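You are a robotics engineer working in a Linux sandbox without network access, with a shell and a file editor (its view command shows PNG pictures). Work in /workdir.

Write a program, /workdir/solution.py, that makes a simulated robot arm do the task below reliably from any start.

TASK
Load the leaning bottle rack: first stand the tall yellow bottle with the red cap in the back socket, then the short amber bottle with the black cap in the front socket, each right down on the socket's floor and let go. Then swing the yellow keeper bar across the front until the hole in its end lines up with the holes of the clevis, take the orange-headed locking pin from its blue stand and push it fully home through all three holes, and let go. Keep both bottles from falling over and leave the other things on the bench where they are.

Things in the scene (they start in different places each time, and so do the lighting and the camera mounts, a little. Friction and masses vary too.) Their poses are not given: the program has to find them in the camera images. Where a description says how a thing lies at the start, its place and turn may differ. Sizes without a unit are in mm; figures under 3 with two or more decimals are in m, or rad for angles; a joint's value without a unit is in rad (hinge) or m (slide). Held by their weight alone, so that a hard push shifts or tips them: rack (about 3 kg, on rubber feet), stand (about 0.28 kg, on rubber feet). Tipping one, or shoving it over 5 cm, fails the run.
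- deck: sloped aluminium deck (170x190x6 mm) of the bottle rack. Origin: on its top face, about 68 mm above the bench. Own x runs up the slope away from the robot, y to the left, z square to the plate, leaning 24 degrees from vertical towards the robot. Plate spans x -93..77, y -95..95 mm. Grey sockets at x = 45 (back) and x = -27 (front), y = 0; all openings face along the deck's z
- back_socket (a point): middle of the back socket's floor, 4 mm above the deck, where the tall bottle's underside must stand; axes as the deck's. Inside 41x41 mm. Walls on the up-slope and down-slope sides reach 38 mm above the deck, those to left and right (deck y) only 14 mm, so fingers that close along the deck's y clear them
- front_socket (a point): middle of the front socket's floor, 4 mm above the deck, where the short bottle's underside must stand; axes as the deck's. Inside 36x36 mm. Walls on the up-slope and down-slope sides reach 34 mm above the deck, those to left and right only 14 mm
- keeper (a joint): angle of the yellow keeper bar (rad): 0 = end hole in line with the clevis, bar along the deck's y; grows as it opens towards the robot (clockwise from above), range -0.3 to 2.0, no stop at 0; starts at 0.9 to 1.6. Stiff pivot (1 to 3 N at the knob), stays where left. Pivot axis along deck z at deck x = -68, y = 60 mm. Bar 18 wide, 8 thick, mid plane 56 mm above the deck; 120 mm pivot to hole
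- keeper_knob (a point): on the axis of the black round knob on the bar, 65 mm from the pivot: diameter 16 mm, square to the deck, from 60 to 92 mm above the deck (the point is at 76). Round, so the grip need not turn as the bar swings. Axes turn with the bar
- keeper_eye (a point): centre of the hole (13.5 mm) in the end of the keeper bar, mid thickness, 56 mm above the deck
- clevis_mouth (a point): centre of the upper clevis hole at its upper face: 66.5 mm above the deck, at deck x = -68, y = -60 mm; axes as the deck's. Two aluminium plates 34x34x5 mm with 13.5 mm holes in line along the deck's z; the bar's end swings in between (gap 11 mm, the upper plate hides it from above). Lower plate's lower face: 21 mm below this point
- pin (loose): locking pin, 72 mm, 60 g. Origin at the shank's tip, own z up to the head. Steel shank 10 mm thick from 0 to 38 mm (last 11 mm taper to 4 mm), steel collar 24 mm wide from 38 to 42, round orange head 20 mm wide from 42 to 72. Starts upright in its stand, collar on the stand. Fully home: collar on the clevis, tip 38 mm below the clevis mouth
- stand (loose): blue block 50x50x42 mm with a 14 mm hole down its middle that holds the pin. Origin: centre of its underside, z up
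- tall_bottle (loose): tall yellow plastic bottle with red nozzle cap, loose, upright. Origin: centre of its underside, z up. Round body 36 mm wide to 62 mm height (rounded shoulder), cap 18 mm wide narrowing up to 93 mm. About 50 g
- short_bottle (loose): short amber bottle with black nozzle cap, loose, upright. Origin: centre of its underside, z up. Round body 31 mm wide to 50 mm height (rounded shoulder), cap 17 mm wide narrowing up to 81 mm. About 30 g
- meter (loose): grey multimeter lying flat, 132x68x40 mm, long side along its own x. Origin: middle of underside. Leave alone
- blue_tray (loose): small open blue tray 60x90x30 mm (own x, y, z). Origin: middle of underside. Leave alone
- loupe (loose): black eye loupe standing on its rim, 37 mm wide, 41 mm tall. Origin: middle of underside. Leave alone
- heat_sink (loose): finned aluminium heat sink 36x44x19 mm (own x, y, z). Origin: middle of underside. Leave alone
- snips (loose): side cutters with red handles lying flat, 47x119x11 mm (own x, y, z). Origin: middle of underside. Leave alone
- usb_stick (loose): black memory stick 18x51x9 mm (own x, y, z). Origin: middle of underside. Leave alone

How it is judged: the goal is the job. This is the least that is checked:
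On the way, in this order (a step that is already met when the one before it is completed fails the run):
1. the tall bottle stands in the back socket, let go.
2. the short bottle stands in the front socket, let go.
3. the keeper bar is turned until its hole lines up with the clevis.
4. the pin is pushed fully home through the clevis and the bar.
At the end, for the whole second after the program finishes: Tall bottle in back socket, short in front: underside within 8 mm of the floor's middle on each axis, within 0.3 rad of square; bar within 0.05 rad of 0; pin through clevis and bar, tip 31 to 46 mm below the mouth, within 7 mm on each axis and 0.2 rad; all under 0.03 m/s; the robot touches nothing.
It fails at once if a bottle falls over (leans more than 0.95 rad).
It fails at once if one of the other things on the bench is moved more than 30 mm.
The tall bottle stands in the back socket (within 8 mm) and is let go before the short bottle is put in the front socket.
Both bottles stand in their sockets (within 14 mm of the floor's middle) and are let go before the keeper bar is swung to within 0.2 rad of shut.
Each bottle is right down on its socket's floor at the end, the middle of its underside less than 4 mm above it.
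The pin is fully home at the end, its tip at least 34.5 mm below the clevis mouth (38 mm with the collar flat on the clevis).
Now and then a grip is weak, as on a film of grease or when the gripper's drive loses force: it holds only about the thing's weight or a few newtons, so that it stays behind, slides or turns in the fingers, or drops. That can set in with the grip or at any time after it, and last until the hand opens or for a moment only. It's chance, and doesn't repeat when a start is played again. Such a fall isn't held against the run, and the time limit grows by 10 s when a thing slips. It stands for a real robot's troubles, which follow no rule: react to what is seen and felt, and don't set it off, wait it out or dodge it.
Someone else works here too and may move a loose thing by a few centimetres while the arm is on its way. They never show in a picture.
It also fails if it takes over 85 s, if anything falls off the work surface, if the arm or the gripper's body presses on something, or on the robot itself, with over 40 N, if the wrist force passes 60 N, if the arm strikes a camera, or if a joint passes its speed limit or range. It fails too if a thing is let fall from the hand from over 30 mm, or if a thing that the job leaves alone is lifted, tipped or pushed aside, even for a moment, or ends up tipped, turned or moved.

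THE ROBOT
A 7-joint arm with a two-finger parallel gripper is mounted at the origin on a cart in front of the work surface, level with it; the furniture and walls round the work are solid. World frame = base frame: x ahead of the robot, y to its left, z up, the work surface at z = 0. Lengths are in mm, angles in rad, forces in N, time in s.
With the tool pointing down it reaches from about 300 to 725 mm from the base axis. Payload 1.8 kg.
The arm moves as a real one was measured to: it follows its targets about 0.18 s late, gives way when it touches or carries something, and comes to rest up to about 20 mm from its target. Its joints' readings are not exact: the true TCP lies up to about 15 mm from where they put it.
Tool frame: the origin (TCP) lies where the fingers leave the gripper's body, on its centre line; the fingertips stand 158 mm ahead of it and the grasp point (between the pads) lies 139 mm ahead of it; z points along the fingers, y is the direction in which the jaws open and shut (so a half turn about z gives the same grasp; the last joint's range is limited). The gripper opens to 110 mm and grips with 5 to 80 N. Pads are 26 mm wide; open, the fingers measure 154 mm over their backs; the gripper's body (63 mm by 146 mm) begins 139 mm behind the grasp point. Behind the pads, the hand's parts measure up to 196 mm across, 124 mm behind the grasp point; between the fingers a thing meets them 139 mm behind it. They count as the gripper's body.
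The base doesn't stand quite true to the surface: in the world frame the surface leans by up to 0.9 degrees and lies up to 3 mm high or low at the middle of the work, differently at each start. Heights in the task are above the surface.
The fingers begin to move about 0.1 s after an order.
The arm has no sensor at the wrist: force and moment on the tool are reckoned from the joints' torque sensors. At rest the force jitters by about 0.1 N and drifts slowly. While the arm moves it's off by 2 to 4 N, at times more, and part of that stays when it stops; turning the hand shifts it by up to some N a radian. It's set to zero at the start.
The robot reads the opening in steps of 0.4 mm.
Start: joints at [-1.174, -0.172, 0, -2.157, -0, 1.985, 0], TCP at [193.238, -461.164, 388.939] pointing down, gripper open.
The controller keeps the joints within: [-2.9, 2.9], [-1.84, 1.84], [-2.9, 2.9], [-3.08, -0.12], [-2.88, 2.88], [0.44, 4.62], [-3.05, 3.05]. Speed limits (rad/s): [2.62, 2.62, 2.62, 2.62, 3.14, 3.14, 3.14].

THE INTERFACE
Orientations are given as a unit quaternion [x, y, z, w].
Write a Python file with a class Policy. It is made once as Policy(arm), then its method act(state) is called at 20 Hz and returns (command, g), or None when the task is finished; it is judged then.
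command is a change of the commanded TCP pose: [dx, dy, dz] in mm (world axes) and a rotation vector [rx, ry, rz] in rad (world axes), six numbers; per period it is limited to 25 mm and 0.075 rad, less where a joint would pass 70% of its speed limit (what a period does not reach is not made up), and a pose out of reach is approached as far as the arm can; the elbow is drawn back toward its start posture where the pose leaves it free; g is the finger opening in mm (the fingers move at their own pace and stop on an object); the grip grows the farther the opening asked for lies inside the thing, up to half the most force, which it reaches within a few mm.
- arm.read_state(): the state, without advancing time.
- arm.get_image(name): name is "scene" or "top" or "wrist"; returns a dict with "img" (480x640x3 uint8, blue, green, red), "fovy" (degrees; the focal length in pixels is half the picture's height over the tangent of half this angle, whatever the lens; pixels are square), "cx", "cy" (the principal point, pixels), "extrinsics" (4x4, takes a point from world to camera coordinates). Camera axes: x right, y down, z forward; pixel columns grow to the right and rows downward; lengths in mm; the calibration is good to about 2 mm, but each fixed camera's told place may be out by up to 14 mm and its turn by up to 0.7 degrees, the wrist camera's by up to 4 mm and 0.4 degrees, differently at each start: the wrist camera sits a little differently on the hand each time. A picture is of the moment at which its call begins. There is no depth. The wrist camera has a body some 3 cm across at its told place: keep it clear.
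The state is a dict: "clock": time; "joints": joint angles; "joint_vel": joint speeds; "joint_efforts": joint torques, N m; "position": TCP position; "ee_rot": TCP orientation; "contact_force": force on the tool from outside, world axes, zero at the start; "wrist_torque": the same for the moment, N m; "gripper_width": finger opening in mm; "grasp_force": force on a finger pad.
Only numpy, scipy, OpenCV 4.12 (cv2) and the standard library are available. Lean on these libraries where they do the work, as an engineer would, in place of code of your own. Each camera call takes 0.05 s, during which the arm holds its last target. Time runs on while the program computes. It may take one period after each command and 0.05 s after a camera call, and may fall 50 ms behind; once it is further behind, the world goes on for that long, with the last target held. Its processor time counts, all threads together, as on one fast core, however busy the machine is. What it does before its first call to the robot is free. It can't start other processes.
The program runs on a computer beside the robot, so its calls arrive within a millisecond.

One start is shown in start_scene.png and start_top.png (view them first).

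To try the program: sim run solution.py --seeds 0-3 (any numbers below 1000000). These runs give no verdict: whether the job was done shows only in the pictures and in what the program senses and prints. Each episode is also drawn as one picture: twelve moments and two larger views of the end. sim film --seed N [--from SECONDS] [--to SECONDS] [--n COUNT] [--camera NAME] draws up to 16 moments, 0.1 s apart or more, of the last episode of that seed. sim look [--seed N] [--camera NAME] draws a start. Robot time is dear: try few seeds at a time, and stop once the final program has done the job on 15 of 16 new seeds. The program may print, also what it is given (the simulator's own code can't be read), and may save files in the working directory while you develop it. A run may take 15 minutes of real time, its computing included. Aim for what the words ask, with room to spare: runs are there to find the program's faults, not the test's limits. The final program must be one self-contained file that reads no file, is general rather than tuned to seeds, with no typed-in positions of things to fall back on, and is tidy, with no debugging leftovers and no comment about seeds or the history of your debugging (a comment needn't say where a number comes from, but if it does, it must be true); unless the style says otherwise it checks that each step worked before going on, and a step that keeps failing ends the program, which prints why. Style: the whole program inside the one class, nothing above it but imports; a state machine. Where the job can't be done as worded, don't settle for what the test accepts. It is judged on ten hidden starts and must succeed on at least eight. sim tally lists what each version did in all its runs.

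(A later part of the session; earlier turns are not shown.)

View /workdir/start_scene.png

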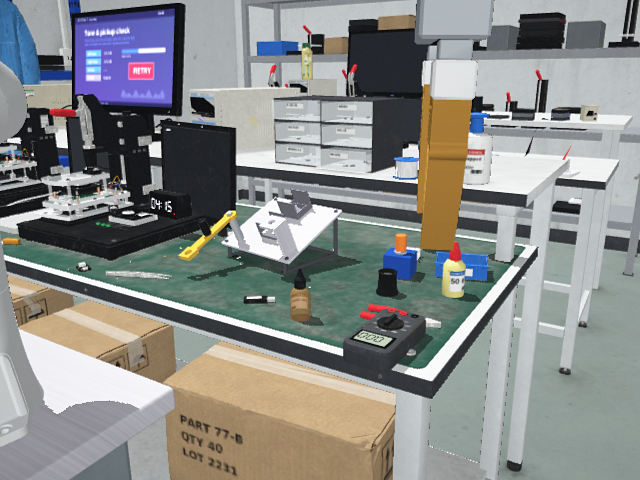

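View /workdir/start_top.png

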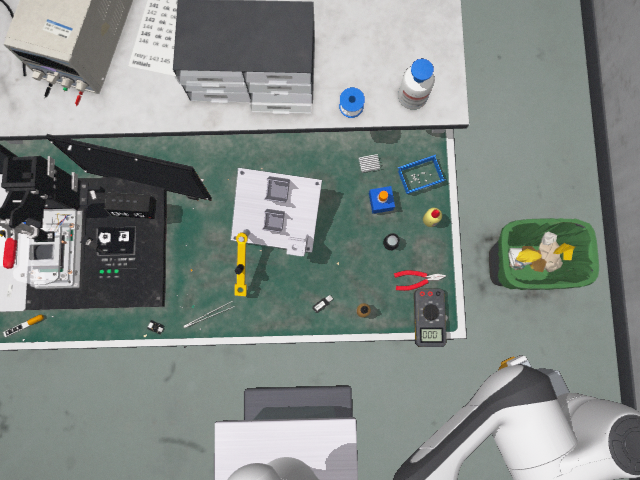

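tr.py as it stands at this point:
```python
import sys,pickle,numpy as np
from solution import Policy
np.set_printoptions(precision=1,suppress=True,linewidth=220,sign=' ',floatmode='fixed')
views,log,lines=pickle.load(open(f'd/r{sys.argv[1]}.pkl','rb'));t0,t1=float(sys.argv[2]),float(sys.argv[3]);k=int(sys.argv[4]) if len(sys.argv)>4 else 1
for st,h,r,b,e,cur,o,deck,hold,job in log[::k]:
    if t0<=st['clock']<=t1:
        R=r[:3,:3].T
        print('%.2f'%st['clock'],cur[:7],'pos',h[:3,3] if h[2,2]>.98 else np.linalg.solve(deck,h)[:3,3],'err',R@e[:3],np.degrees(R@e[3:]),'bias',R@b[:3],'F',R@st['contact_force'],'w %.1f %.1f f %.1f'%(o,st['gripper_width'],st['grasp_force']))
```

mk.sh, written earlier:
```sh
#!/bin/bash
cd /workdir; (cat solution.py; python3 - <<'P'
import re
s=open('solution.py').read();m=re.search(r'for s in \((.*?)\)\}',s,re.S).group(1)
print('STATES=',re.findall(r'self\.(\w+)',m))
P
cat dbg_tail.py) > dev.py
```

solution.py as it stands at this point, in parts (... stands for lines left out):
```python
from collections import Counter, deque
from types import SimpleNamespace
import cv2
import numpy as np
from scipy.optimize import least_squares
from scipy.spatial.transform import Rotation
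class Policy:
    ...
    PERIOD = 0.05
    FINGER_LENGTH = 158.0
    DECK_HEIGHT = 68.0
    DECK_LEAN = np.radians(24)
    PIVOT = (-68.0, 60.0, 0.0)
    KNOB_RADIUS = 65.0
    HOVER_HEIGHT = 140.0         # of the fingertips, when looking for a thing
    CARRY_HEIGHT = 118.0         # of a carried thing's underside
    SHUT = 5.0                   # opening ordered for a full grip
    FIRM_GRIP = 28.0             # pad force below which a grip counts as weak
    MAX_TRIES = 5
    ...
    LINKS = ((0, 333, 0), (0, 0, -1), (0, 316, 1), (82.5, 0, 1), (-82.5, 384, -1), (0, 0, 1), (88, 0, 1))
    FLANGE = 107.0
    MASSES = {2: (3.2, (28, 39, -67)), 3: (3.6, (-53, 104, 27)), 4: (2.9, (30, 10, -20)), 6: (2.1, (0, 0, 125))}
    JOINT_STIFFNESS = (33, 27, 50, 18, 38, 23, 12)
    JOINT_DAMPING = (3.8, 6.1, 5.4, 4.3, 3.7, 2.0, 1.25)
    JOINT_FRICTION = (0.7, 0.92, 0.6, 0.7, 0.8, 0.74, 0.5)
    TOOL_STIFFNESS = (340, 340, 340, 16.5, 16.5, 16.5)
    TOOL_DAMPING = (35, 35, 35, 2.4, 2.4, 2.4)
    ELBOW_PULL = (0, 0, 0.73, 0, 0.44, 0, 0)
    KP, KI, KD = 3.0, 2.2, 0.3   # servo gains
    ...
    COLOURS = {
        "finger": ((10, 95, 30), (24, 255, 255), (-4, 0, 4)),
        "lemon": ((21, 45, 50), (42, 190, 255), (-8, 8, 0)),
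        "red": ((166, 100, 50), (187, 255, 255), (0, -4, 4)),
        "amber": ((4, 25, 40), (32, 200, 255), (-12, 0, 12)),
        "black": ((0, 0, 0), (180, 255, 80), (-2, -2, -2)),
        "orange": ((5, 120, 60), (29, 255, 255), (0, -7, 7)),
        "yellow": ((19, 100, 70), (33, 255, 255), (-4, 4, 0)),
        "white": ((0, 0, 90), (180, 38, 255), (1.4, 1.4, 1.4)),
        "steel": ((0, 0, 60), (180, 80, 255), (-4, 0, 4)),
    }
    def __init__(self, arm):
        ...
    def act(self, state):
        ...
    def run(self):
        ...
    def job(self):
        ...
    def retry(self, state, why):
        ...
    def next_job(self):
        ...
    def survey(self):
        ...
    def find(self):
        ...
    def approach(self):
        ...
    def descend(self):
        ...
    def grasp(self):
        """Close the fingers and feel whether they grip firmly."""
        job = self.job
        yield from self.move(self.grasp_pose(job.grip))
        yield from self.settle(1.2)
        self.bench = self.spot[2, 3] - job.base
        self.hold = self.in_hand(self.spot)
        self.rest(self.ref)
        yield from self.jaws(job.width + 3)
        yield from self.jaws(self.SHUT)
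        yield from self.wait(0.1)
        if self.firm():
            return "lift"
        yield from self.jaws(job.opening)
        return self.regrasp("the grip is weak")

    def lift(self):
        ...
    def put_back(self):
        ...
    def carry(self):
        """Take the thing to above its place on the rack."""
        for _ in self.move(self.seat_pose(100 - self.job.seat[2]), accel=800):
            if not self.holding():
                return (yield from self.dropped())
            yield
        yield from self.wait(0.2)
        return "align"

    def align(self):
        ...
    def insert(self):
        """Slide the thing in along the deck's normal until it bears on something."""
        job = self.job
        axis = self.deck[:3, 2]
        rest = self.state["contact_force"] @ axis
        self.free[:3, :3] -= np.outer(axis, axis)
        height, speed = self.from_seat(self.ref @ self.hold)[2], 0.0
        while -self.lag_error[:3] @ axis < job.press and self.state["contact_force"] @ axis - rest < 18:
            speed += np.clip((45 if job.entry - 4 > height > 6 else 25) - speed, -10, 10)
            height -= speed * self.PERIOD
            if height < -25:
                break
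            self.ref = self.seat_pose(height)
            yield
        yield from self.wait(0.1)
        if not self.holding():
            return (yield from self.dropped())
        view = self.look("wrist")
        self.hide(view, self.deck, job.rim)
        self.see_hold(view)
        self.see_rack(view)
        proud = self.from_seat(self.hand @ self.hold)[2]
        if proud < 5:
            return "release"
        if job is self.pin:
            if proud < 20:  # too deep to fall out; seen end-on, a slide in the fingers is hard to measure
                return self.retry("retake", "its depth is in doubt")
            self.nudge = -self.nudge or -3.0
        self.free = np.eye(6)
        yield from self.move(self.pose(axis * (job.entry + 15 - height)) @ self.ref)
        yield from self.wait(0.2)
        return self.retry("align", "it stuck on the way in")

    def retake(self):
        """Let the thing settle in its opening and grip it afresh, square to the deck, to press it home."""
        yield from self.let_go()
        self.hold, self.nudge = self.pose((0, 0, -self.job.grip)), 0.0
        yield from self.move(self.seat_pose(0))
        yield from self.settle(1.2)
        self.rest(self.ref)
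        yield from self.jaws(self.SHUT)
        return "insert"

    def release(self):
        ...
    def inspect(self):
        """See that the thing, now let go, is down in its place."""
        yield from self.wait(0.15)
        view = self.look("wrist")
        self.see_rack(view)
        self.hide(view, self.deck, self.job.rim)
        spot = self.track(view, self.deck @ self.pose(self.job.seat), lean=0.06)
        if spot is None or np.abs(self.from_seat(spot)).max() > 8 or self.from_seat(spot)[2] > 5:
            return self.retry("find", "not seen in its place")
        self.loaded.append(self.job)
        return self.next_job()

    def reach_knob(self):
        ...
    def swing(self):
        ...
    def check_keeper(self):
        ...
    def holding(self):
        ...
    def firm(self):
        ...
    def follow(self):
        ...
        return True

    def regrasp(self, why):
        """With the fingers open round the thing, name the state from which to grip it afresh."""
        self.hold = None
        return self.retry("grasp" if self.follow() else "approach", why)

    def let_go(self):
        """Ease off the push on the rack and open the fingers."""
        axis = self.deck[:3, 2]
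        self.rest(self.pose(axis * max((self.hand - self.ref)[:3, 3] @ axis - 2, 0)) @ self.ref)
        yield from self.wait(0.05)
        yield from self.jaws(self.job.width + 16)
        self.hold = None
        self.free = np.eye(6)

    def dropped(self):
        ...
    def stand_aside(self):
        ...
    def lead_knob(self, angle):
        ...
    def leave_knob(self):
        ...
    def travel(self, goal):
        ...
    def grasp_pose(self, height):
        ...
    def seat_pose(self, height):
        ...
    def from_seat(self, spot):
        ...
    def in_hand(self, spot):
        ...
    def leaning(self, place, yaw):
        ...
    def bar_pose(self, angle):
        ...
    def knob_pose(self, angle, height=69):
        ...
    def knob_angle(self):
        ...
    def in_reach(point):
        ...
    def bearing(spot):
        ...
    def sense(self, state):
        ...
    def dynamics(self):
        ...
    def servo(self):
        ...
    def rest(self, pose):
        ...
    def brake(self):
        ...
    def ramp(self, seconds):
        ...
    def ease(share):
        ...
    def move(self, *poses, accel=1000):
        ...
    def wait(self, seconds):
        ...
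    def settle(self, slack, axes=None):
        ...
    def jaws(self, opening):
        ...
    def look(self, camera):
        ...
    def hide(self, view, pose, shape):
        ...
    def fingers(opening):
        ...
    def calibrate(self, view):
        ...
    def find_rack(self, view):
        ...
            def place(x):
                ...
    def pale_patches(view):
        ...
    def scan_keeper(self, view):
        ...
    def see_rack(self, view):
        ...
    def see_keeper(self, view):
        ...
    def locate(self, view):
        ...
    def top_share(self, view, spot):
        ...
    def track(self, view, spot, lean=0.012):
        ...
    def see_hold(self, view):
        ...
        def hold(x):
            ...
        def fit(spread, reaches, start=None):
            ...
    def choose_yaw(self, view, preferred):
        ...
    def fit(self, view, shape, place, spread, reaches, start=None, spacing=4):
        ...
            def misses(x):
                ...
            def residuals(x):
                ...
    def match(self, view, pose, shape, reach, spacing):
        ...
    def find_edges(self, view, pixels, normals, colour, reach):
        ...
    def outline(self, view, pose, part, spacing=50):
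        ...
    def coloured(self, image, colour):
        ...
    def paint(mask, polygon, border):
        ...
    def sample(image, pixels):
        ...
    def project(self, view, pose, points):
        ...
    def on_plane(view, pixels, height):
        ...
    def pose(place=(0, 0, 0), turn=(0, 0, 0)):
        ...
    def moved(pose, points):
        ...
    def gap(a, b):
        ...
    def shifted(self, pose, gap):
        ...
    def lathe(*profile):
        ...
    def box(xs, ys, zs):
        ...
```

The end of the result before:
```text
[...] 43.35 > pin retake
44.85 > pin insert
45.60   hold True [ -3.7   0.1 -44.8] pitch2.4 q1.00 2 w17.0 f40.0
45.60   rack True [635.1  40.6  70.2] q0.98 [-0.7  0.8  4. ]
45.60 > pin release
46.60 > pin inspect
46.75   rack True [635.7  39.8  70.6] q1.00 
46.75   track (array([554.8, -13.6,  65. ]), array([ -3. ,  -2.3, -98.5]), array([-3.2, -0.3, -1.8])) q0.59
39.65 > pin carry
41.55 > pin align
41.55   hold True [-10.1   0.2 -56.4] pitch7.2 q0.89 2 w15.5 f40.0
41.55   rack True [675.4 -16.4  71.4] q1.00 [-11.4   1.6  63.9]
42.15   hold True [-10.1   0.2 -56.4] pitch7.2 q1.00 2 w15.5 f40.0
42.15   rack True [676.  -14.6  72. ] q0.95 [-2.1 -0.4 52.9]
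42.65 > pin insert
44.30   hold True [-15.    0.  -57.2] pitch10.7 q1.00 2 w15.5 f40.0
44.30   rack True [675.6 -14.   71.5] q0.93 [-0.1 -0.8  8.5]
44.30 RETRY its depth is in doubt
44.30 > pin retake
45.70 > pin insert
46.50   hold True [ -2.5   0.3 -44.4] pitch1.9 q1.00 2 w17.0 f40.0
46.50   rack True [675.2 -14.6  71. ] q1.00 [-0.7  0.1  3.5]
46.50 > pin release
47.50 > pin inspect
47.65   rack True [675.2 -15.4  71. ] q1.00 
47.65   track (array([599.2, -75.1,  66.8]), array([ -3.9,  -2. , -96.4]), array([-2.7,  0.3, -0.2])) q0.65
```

```bash
cd /workdir && python3 tr.py 4711 43.3 45.7 2; python3 ends.py pics/film_83_5.png pics/film_83_19.png; cat ends.py
```

View /workdir/v.png

```text
43.35 retake pos [-60.6 -60.1  98.7] err [-4.9 -0.6 -1.2] [ 0.1  0.8 -0.1] bias [ 2.4 -0.5  3.5] F [-9.7 -3.7 16.6] w 5.0 15.1 f 40.0
43.50 retake pos [-61.5 -60.2  99.0] err [-4.1 -0.6 -1.6] [ 0.0  0.7 -0.1] bias [ 2.4 -0.5  3.5] F [-5.6 -2.9  3.9] w 36.0 15.1 f 40.0
43.60 retake pos [-61.3 -60.2  99.1] err [-4.2 -0.5 -1.8] [-0.0  0.7  0.0] bias [ 2.4 -0.5  3.5] F [-6.3 -2.6 -0.7] w 36.0 24.2 f 0.0
43.70 retake pos [-61.3 -60.1  99.2] err [-4.3 -0.6 -1.8] [-0.1  0.8  0.0] bias [ 2.4 -0.5  3.5] F [-5.9 -3.0 -0.4] w 36.0 34.4 f 0.0
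43.80 retake pos [-61.3 -60.0  99.2] err [-4.3 -0.7 -1.8] [-0.1  0.8  0.0] bias [ 1.9 -0.5  3.3] F [-6.1 -3.1 -0.4] w 36.0 35.9 f 0.0
43.90 retake pos [-61.4 -60.0  99.1] err [-4.1 -0.7 -1.9] [-0.1  0.7 -0.0] bias [ 0.9 -0.7  3.0] F [-5.8 -3.1 -0.1] w 36.0 35.9 f 0.0
44.00 retake pos [-64.4 -59.8  96.7] err [-1.2 -0.9 -1.4] [-0.1  0.3 -0.1] bias [ 0.5 -0.8  2.8] F [-6.5 -4.4 -0.4] w 36.0 35.9 f 0.0
44.10 retake pos [-66.1 -57.5  91.2] err [-0.2 -2.9 -2.0] [-0.2  0.2 -0.1] bias [ 0.3 -0.9  2.8] F [-4.3 -3.9 -1.9] w 36.0 35.9 f 0.0
44.20 retake pos [-66.1 -55.6  84.7] err [-1.3 -4.6 -3.0] [-0.3  0.4 -0.2] bias [ 0.2 -1.1  2.6] F [-1.6 -4.6  0.4] w 36.0 35.9 f 0.0
44.30 retake pos [-67.4 -56.8  78.9] err [-0.6 -3.2 -1.2] [-0.3  0.2 -0.1] bias [ 0.1 -1.8  2.3] F [-0.8 -4.3  0.5] w 36.0 35.9 f 0.0
44.40 retake pos [-69.6 -59.0  75.8] err [ 1.6 -1.0  1.7] [-0.2 -0.2  0.0] bias [ 0.3 -2.1  2.5] F [-3.4 -3.8 -0.4] w 36.0 35.9 f 0.0
44.50 retake pos [-69.8 -59.1  75.5] err [ 1.8 -0.9  2.0] [-0.2 -0.2 -0.1] bias [ 0.7 -2.3  3.0] F [-3.6 -3.9  0.3] w 36.0 35.9 f 0.0
44.60 retake pos [-68.7 -59.1  76.6] err [ 0.7 -0.9  0.9] [-0.1 -0.0 -0.1] bias [ 0.9 -2.4  3.2] F [-3.4 -3.9  1.0] w 5.0 35.9 f 0.0
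44.70 retake pos [-67.6 -59.4  77.8] err [-0.4 -0.6 -0.3] [-0.0  0.1 -0.1] bias [ 0.9 -2.4  3.2] F [-3.2 -3.0 -0.9] w 5.0 35.9 f 0.0
44.80 retake pos [-67.4 -60.3  77.9] err [-0.6  0.3 -0.4] [ 0.0  0.1 -0.1] bias [ 0.9 -2.4  3.2] F [-3.2 -3.7 -1.1] w 5.0 17.0 f 40.0
44.90 insert pos [-67.3 -61.1  77.9] err [-0.7  1.1 -0.4] [ 0.1  0.1 -0.0] bias [ 0.7 -2.2  3.2] F [-4.2 -3.7 -1.4] w 5.0 17.0 f 40.0
45.00 insert pos [-67.4 -61.1  77.7] err [-0.6  1.1 -0.7] [ 0.1  0.1 -0.0] bias [ 0.6 -1.9  3.2] F [-4.5 -4.1  3.7] w 5.0 17.0 f 40.0
45.10 insert pos [-67.0 -61.0  77.6] err [-1.0  1.0 -2.9] [ 0.1  0.1 -0.0] bias [ 0.4 -1.7  3.2] F [-5.5 -3.4  5.6] w 5.0 17.0 f 40.0
45.20 insert pos [-67.0 -61.0  77.6] err [-1.0  1.0 -5.3] [ 0.1  0.1 -0.0] bias [ 0.2 -1.5  3.2] F [-5.2 -3.4  7.4] w 5.0 17.0 f 40.0
45.30 insert pos [-66.9 -61.0  77.5] err [-1.1  1.0 -7.7] [ 0.2  0.1 -0.0] bias [-0.0 -1.3  3.2] F [-6.2 -3.2  9.6] w 5.0 17.0 f 40.0
45.40 insert pos [-66.6 -60.9  77.4] err [ -1.4   0.9 -10.2] [ 0.2  0.2 -0.0] bias [-0.3 -1.1  3.2] F [-6.5 -3.7 11.6] w 5.0 17.0 f 40.0
45.50 insert pos [-66.0 -60.8  77.4] err [ -2.0   0.8 -12.6] [ 0.2  0.3 -0.0] bias [-0.6 -1.0  3.2] F [-7.8 -3.9 15.2] w 5.0 17.0 f 40.0
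45.60 release pos [-65.2 -59.4  77.3] err [-2.0  0.9 -2.0] [ 0.2  0.3 -0.0] bias [-0.8 -0.9  3.2] F [-8.0 -4.1 15.3] w 5.0 17.0 f 40.0
import sys,cv2,numpy as np
ims=[cv2.imread(f)[-450:] for f in sys.argv[1:]]
ims=[np.hstack([i[40:330,60:400],i[110:400,740:1100]]) for i in ims]
while len(ims)%2: ims.append(ims[0]*0)
cv2.imwrite('v.png',np.vstack([np.hstack(ims[i:i+2]) for i in range(0,len(ims),2)]))
```

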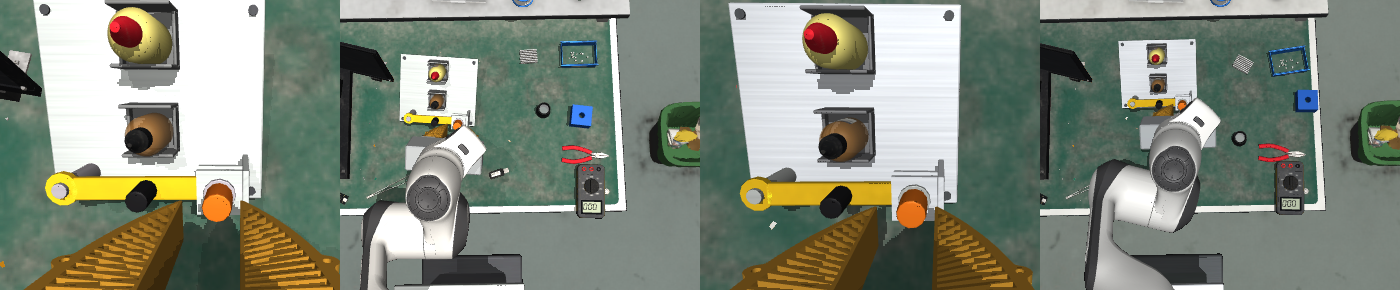

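```bash
cd /workdir && python3 - <<'P'
s=open('solution.py').read()
a=s.index('        """Slide the thing in along the deck\'s normal until it bears on something."""')
b=s.index("        if not self.holding():\n            return (yield from self.dropped())\n        view = self.look(\"wrist\")\n        self.hide(view, self.deck, job.rim)")
s=s[:a]+'''        """Push the thing in and see how far it went; back out if it stuck."""
        job = self.job
        yield from self.push()
'''+s[b:]
s=s.replace('''        yield from self.move(self.pose(axis * (job.entry + 15 - height)) @ self.ref)
''','''        back = job.entry + 15 - self.from_seat(self.ref @ self.hold)[2]
        yield from self.move(self.pose(self.deck[:3, 2] * back) @ self.ref)
''')
s=s.replace('''        yield from self.jaws(self.SHUT)
        return "insert"
''','''        yield from self.jaws(self.SHUT)
        yield from self.push()
        return "release"
''')
s=s.replace('''    def let_go(self):''','''    def push(self):
        """Slide the thing in along the deck's normal until it bears on something."""
        job = self.job
        axis = self.deck[:3, 2]
        rest = self.state["contact_force"] @ axis
        self.free = np.eye(6)
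        self.free[:3, :3] -= np.outer(axis, axis)
        height, speed = self.from_seat(self.ref @ self.hold)[2], 0.0
        while -self.lag_error[:3] @ axis < job.press and self.state["contact_force"] @ axis - rest < 18:
            speed += np.clip((45 if job.entry - 4 > height > 6 else 25) - speed, -10, 10)
            height -= speed * self.PERIOD
            if height < -25:
                break
            self.ref = self.seat_pose(height)
            yield
        yield from self.wait(0.1)

    def let_go(self):''')
s=s.replace('''        if spot is None or np.abs(self.from_seat(spot)).max() > 8 or self.from_seat(spot)[2] > 5:
            return self.retry("find", "not seen in its place")
''','''        if spot is None or np.abs(self.from_seat(spot)[:2]).max() > 8:
            return self.retry("find", "not seen in its place")
        if self.from_seat(spot)[2] > 4:
            return self.retry("retake", "not right down in its place")
''')
open('solution.py','w').write(s)
P
sed -n 274,332p solution.py; grep -h -A3 "inspect" d/r*.txt | grep track | sed 's/.*array(\(\[[^]]*\]\)) *q/\1 q/;s/.*array(\(\[[^]]*\]\))) q/\1 q/' | python3 -c "
import sys,re,numpy as np
A=np.array([[float(x) for x in re.findall(r'-?\d+\.\d*',l)][-4:] for l in sys.stdin if 'None' not in l]);print(len(A));print(np.percentile(A,[0,5,50,95,100],axis=0).round(2))"
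```

```text

    def insert(self):
        """Push the thing in and see how far it went; back out if it stuck."""
        job = self.job
        yield from self.push()
        if not self.holding():
            return (yield from self.dropped())
        view = self.look("wrist")
        self.hide(view, self.deck, job.rim)
        self.see_hold(view)
        self.see_rack(view)
        proud = self.from_seat(self.hand @ self.hold)[2]
        if proud < 5:
            return "release"
        if job is self.pin:
            if proud < 20:  # too deep to fall out; seen end-on, a slide in the fingers is hard to measure
                return self.retry("retake", "its depth is in doubt")
            self.nudge = -self.nudge or -3.0
        self.free = np.eye(6)
        back = job.entry + 15 - self.from_seat(self.ref @ self.hold)[2]
        yield from self.move(self.pose(self.deck[:3, 2] * back) @ self.ref)
        yield from self.wait(0.2)
        return self.retry("align", "it stuck on the way in")

    def retake(self):
        """Let the thing settle in its opening and grip it afresh, square to the deck, to press it home."""
        yield from self.let_go()
        self.hold, self.nudge = self.pose((0, 0, -self.job.grip)), 0.0
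        yield from self.move(self.seat_pose(0))
        yield from self.settle(1.2)
        self.rest(self.ref)
        yield from self.jaws(self.SHUT)
        yield from self.push()
        return "release"

    def release(self):
        """Let go and draw back along the deck's normal."""
        yield from self.let_go()
        clear = self.job.height + 22 - self.from_seat(self.ref)[2]
        yield from self.move(self.pose(self.deck[:3, 2] * max(clear, 0)) @ self.ref)
        return "inspect"

    def inspect(self):
        """See that the thing, now let go, is down in its place."""
        yield from self.wait(0.15)
        view = self.look("wrist")
        self.see_rack(view)
        self.hide(view, self.deck, self.job.rim)
        spot = self.track(view, self.deck @ self.pose(self.job.seat), lean=0.06)
        if spot is None or np.abs(self.from_seat(spot)[:2]).max() > 8:
            return self.retry("find", "not seen in its place")
        if self.from_seat(spot)[2] > 4:
            return self.retry("retake", "not right down in its place")
        self.loaded.append(self.job)
        return self.next_job()

    def reach_knob(self):
        """Take hold of the keeper's knob with the jaws across the bar."""
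        self.opening = 40.0
68
[[-5.1  -3.   -4.6   0.57]
 [-4.46 -2.53 -3.36  0.61]
 [-3.6  -0.3  -0.8   0.72]
 [-2.4   0.93  1.23  0.87]
 [-1.2   1.5   2.5   0.9 ]]
```

```bash
cd /workdir && ./mk.sh && (sed 's/if self.from_seat(spot)\[2\] > 4:/if not self.tries[self.job.name, "not right down in its place"]:/' dev.py; echo "INJ=[('pin','carry',24,2,1.2)]"; cat inj_tail.py) > inj.py; sim run inj.py --seeds 19 2>&1 | tail -40; grep -A2 "inspect" d/r6372.txt | grep track; python3 ends.py $(ls -t pics/film_*_19.png | head -1)
```

View /workdir/v.png

```text
seed 19: ran (62.65 s)
  peaks (forces smoothed over 0.04 s; joint_speed as a share of its limit): {'wrist_N': 14.16, 'joint_speed': 0.52}
  printed:
    tag 6372
       ~ 5.80 lift force 22.1 width 32.5
       ~ 6.25 put_back force 5.3 width 33.6
    7.4 s, tall bottle: it slipped when lifted; trying again.
    16.1 s, tall bottle: not right down in its place; trying again.
    32.2 s, short bottle: not right down in its place; trying again.
       ~ 50.90 carry force 2.4 width 18.9
       ~ 51.00 carry force 40.4 width 14.4
    55.0 s, pin: its depth is in doubt; trying again.
    58.0 s, pin: not right down in its place; trying again.
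    Rack loaded and locked.
seed 19 drawn, picture: /workdir/pics/film_84_19.png
1 run
16.15   track (array([712.3, -18.3,  90. ]), array([  -0.6,   -1.6, -119.5]), array([-3.3, -0.6, -2.4])) q0.81
19.55   track (array([712.8, -18.7,  88.6]), array([  -4.4,   -1. , -120.2]), array([-3.5, -1.4, -3.9])) q0.77
32.30   track (array([646.8, -16.1,  60.5]), array([  -0.8,   -0.4, -106.4]), array([-3.8, -0.4, -1.6])) q0.87
35.65   track (array([647.1, -16. ,  60.9]), array([  -2.4,   -1.1, -105.2]), array([-3.5, -0.8, -1.3])) q0.85
58.00   track (array([600.2, -74.8,  66.2]), array([ -2.8,  -0.8, -98.2]), array([-2.1,  0.7, -1.1])) q0.66
61.30   track (array([600. , -75.5,  66.5]), array([ -1.8,  -0.8, -97.6]), array([-2.1, -0. , -0.8])) q0.65
```

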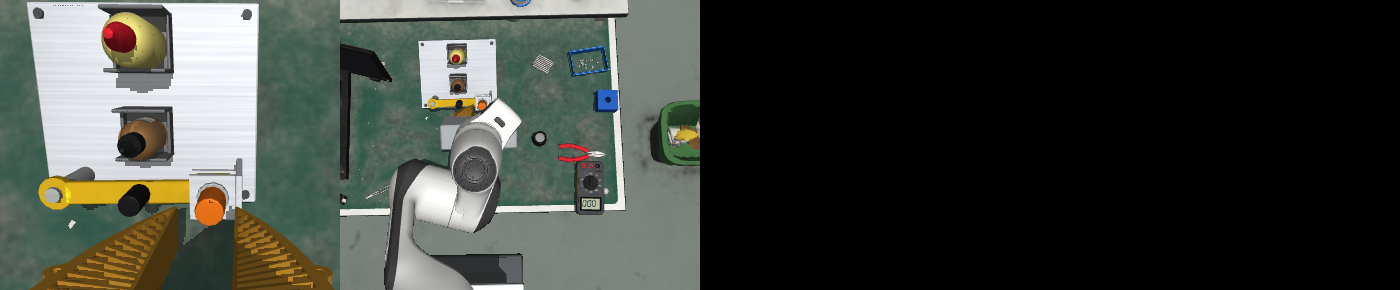

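```bash
cd /workdir && md5sum solution.py && sim run solution.py --seeds 200-203 2>&1 | tail -50; python3 ends.py $(for s in 200 201 202 203; do ls -t pics/film_*_$s.png | head -1; done)
```

View /workdir/v.png

```text
aa79002169594b12010f62701b3ddc7f  solution.py
seed 200: ran (49.6 s)
  peaks (forces smoothed over 0.04 s; joint_speed as a share of its limit): {'wrist_N': 16.82, 'joint_speed': 0.55}
  printed:
    19.9 s, short bottle: it slipped when lifted; trying again.
    Rack loaded and locked.
seed 201: ran (46.75 s)
  peaks (forces smoothed over 0.04 s; joint_speed as a share of its limit): {'wrist_N': 17.07, 'joint_speed': 0.47}
  printed:
    Rack loaded and locked.
seed 202: ran (47.2 s)
  peaks (forces smoothed over 0.04 s; joint_speed as a share of its limit): {'wrist_N': 15.08, 'joint_speed': 0.52}
  printed:
    Rack loaded and locked.
seed 203: ran (50.5 s)
  peaks (forces smoothed over 0.04 s; joint_speed as a share of its limit): {'wrist_N': 17.26, 'joint_speed': 0.55}; upsets: ['tall_bottle was moved 23 mm at 1.8 s']
  printed:
    8.5 s, tall bottle: it slipped when lifted; trying again.
    Rack loaded and locked.
seed 200 drawn, picture: /workdir/pics/film_88_200.png
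seed 201 drawn, picture: /workdir/pics/film_88_201.png
seed 202 drawn, picture: /workdir/pics/film_88_202.png
seed 203 drawn, picture: /workdir/pics/film_88_203.png
4 run
```

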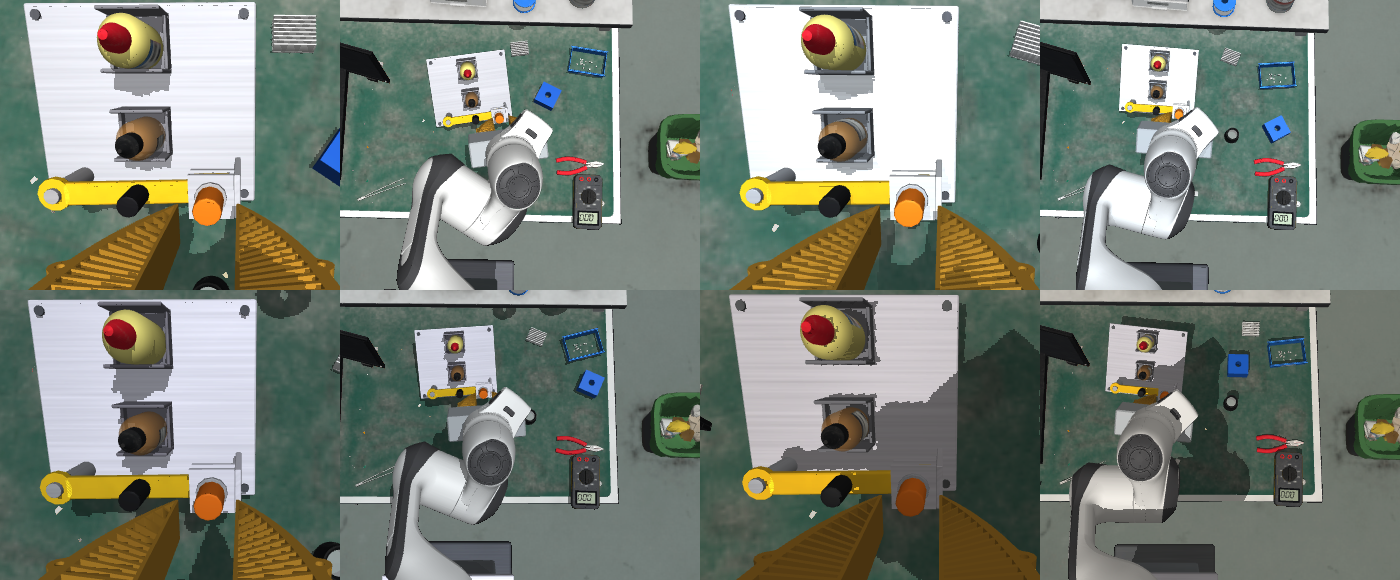

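```bash
cd /workdir && sim run solution.py --seeds 204-209 2>&1 | tail -60; python3 ends.py $(for s in 204 205 206 207 208 209; do ls -t pics/film_*_$s.png | head -1; done)
```

View /workdir/v.png

```text
seed 204: ran (47.25 s)
  peaks (forces smoothed over 0.04 s; joint_speed as a share of its limit): {'wrist_N': 22.1, 'joint_speed': 0.46}
  printed:
    Rack loaded and locked.
seed 205: ran (47.2 s)
  peaks (forces smoothed over 0.04 s; joint_speed as a share of its limit): {'wrist_N': 16.35, 'joint_speed': 0.55}; upsets: ['tall_bottle was moved 21 mm at 1.5 s']
  printed:
    Rack loaded and locked.
seed 206: ran (46.65 s)
  peaks (forces smoothed over 0.04 s; joint_speed as a share of its limit): {'wrist_N': 12.02, 'joint_speed': 0.55}; upsets: ['tall_bottle was moved 22 mm at 1.7 s']
  printed:
    Rack loaded and locked.
seed 207: ran (47.25 s)
  peaks (forces smoothed over 0.04 s; joint_speed as a share of its limit): {'wrist_N': 16.26, 'joint_speed': 0.53}; upsets: ['tall_bottle was moved 16 mm at 1.5 s']
  printed:
    Rack loaded and locked.
seed 208: ran (46.65 s)
  peaks (forces smoothed over 0.04 s; joint_speed as a share of its limit): {'wrist_N': 17.69, 'joint_speed': 0.46}
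  printed:
    Rack loaded and locked.
seed 209: ran (46.5 s)
  peaks (forces smoothed over 0.04 s; joint_speed as a share of its limit): {'wrist_N': 16.84, 'joint_speed': 0.53}
  printed:
    Rack loaded and locked.
seed 204 drawn, picture: /workdir/pics/film_94_204.png
seed 205 drawn, picture: /workdir/pics/film_94_205.png
seed 206 drawn, picture: /workdir/pics/film_94_206.png
seed 207 drawn, picture: /workdir/pics/film_94_207.png
seed 208 drawn, picture: /workdir/pics/film_94_208.png
seed 209 drawn, picture: /workdir/pics/film_94_209.png
6 run
```

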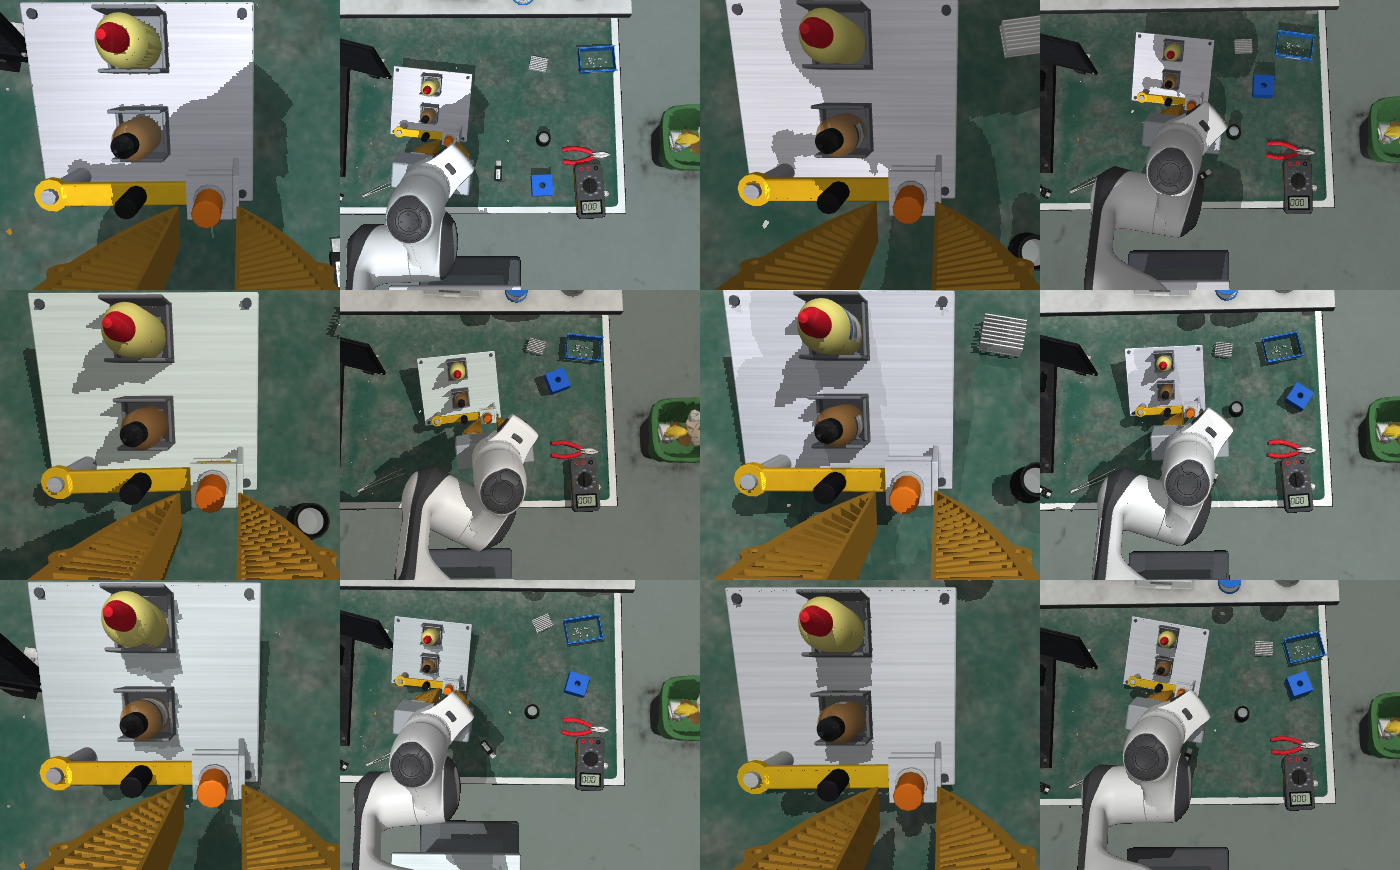

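```bash
cd /workdir && sim run solution.py --seeds 210-215 2>&1 | tail -60; python3 ends.py $(for s in 210 211 212 213 214 215; do ls -t pics/film_*_$s.png | head -1; done)
```

View /workdir/v.png

```text
seed 210: ran (51.8 s)
  peaks (forces smoothed over 0.04 s; joint_speed as a share of its limit): {'wrist_N': 16.65, 'joint_speed': 0.5}; upsets: ['tall_bottle was moved 23 mm at 1.7 s']
  printed:
    39.0 s, pin: it slipped when lifted; trying again.
    41.9 s, pin: it slipped when lifted; trying again.
    Rack loaded and locked.
seed 211: ran (48.95 s)
  peaks (forces smoothed over 0.04 s; joint_speed as a share of its limit): {'wrist_N': 17.48, 'joint_speed': 0.52}; upsets: ['tall_bottle was moved 22 mm at 1.7 s']
  printed:
    7.7 s, tall bottle: it slipped when lifted; trying again.
    Rack loaded and locked.
seed 212: ran (48.85 s)
  peaks (forces smoothed over 0.04 s; joint_speed as a share of its limit): {'wrist_N': 15.31, 'joint_speed': 0.48}
  printed:
    Rack loaded and locked.
seed 213: ran (47.05 s)
  peaks (forces smoothed over 0.04 s; joint_speed as a share of its limit): {'wrist_N': 16.97, 'joint_speed': 0.54}
  printed:
    Rack loaded and locked.
seed 214: ran (50.35 s)
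  peaks (forces smoothed over 0.04 s; joint_speed as a share of its limit): {'wrist_N': 16.12, 'joint_speed': 0.52}; upsets: ['tall_bottle was moved 24 mm at 1.4 s']
  printed:
    39.8 s, pin: it slipped when lifted; trying again.
    Rack loaded and locked.
seed 215: ran (46.7 s)
  peaks (forces smoothed over 0.04 s; joint_speed as a share of its limit): {'wrist_N': 15.64, 'joint_speed': 0.42}; upsets: ['tall_bottle was moved 25 mm at 1.4 s']
  printed:
    Rack loaded and locked.
seed 210 drawn, picture: /workdir/pics/film_100_210.png
seed 211 drawn, picture: /workdir/pics/film_100_211.png
seed 212 drawn, picture: /workdir/pics/film_100_212.png
seed 213 drawn, picture: /workdir/pics/film_100_213.png
seed 214 drawn, picture: /workdir/pics/film_100_214.png
seed 215 drawn, picture: /workdir/pics/film_100_215.png
6 run
```

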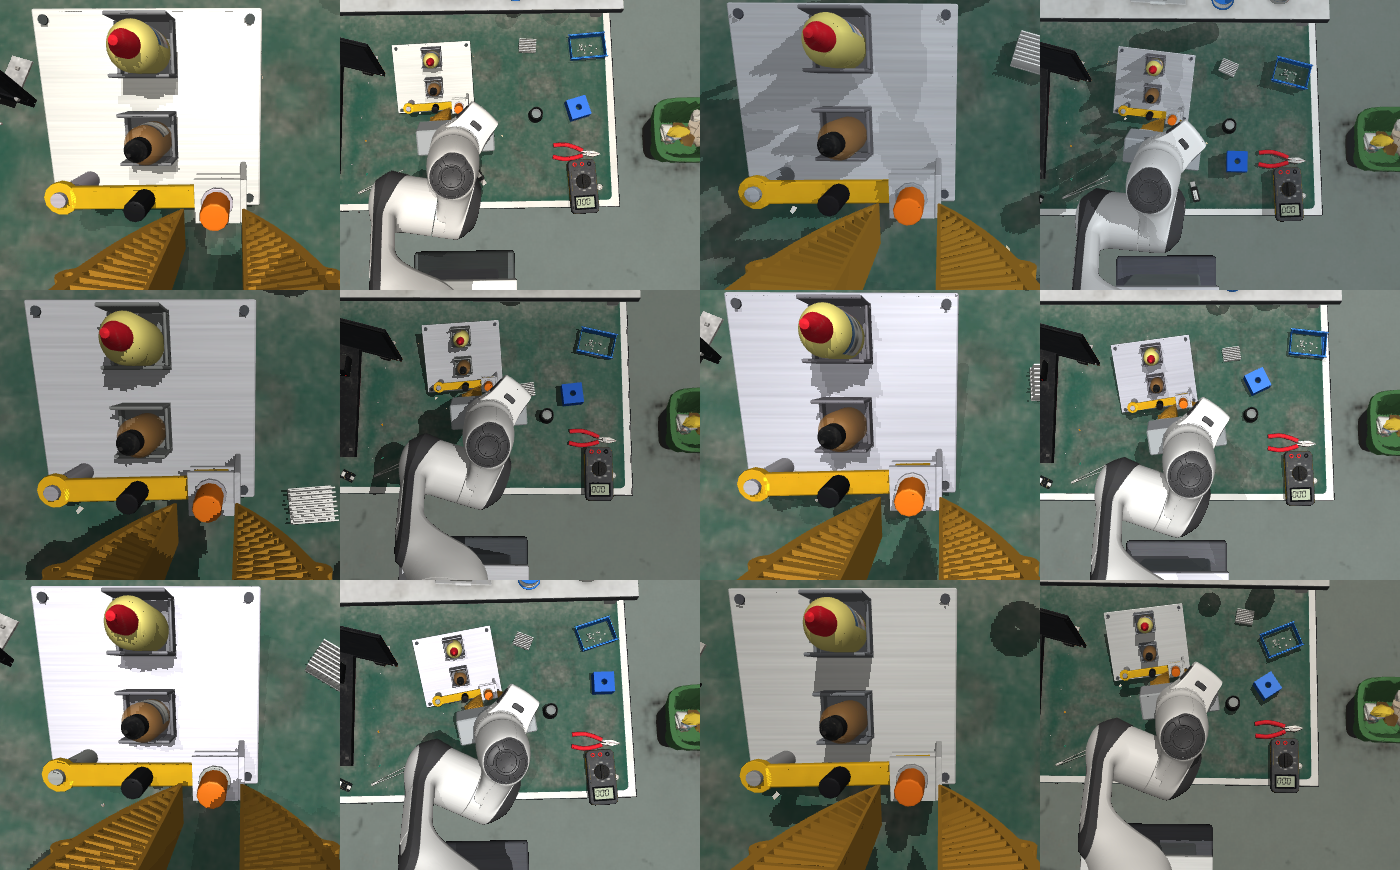

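```bash
cd /workdir && sim film --seed 212 --n 2 --camera top; python3 -c "
import cv2,glob,os
f=max(glob.glob('pics/*'),key=os.path.getmtime);print(f,cv2.imread(f).shape);cv2.imwrite('v.png',cv2.imread(f))"; sim tally | tail -15
```

View /workdir/v.png

```text
picture: /workdir/pics/part_0_212.png
pics/part_0_212.png (450, 1200, 3)
versions 1-3: 10 runs
version 4, dev.py: 1 runs, on seeds 0; peak wrist force 20 N, highest fall 0 mm, largest shift of a thing to be left alone 0 mm
version 5, dev.py: 4 runs, on seeds 1-4; peak wrist force 17 N, highest fall 0 mm, largest shift of a thing to be left alone 0 mm
version 6, dev.py: 8 runs, on seeds 4-11; peak wrist force 20 N, highest fall 0 mm, largest shift of a thing to be left alone 1 mm
version 7, dev.py: 12 runs, on seeds 12-23; peak wrist force 20 N, highest fall 0 mm, largest shift of a thing to be left alone 0 mm
version 8, inj.py: 1 runs, on seeds 12; peak wrist force 3 N, highest fall 90 mm, largest shift of a thing to be left alone 30 mm
version 9, inj.py: 1 runs, on seeds 22; peak wrist force 17 N, highest fall 6 mm, largest shift of a thing to be left alone 0 mm
version 10, inj.py: 2 runs, on seeds 5,19; peak wrist force 11 N, highest fall 62 mm, largest shift of a thing to be left alone 0 mm
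version 11, probe.py: 40 runs, on seeds 100-139; peak wrist force 0 N, highest fall 0 mm, largest shift of a thing to be left alone 0 mm
version 12, inj.py: 2 runs, on seeds 5,19; peak wrist force 20 N, highest fall 5 mm, largest shift of a thing to be left alone 0 mm
version 13, inj.py: 2 runs, on seeds 5,19; peak wrist force 20 N, highest fall 1 mm, largest shift of a thing to be left alone 0 mm
version 14, inj.py: 1 runs, on seeds 19; peak wrist force 14 N, highest fall 1 mm, largest shift of a thing to be left alone 0 mm
version 15, solution.py as it stands: 16 runs, on seeds 200-215; peak wrist force 22 N, highest fall 0 mm, largest shift of a thing to be left alone 0 mm
```

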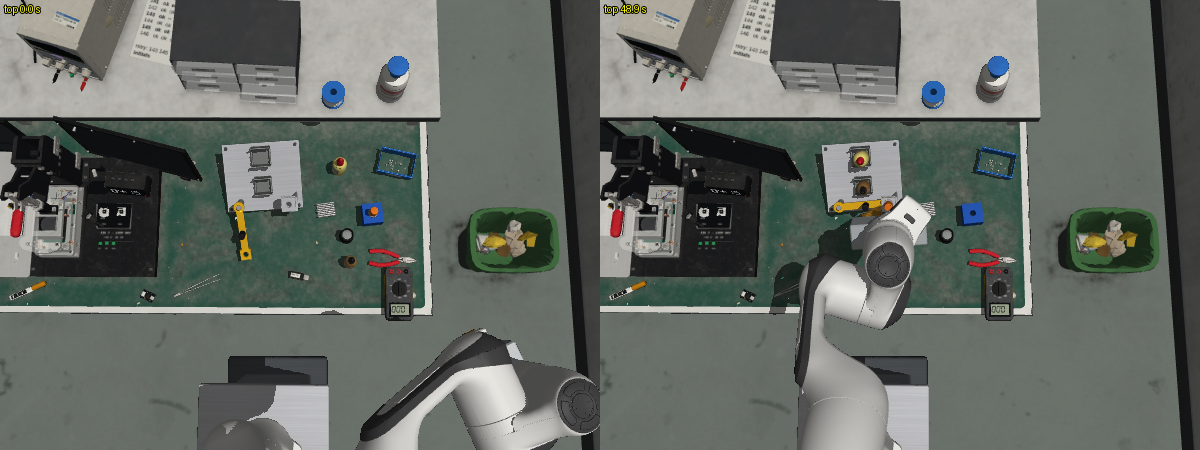

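```bash
cd /workdir && md5sum solution.py; wc -l solution.py; awk 'length>120' solution.py | wc -l; grep -n -i -E "seed|debug|todo|open\(|pickle|imwrite" solution.py; grep -n "print(" solution.py; python3 - <<'P'
import ast,re
s=open('solution.py').read();t=ast.parse(s);print([type(n).__name__ for n in t.body])
print('unused:',[f.name for f in t.body[-1].body if isinstance(f,ast.FunctionDef) and len(re.findall(r'\b'+f.name+r'\b',s))<2])
P
```

```text
aa79002169594b12010f62701b3ddc7f  solution.py
934 solution.py
0
140:        print("Rack loaded and locked." if name == "done" else "Stopped with the job unfinished.")
150:            print(f"Giving up on the {self.job.name}: {why}, {self.MAX_TRIES} times.")
152:        print(f"{self.clock:.1f} s, {self.job.name}: {why}; trying again.")
['ImportFrom', 'ImportFrom', 'Import', 'Import', 'ImportFrom', 'ImportFrom', 'ClassDef']
unused: ['__init__', 'act']
```

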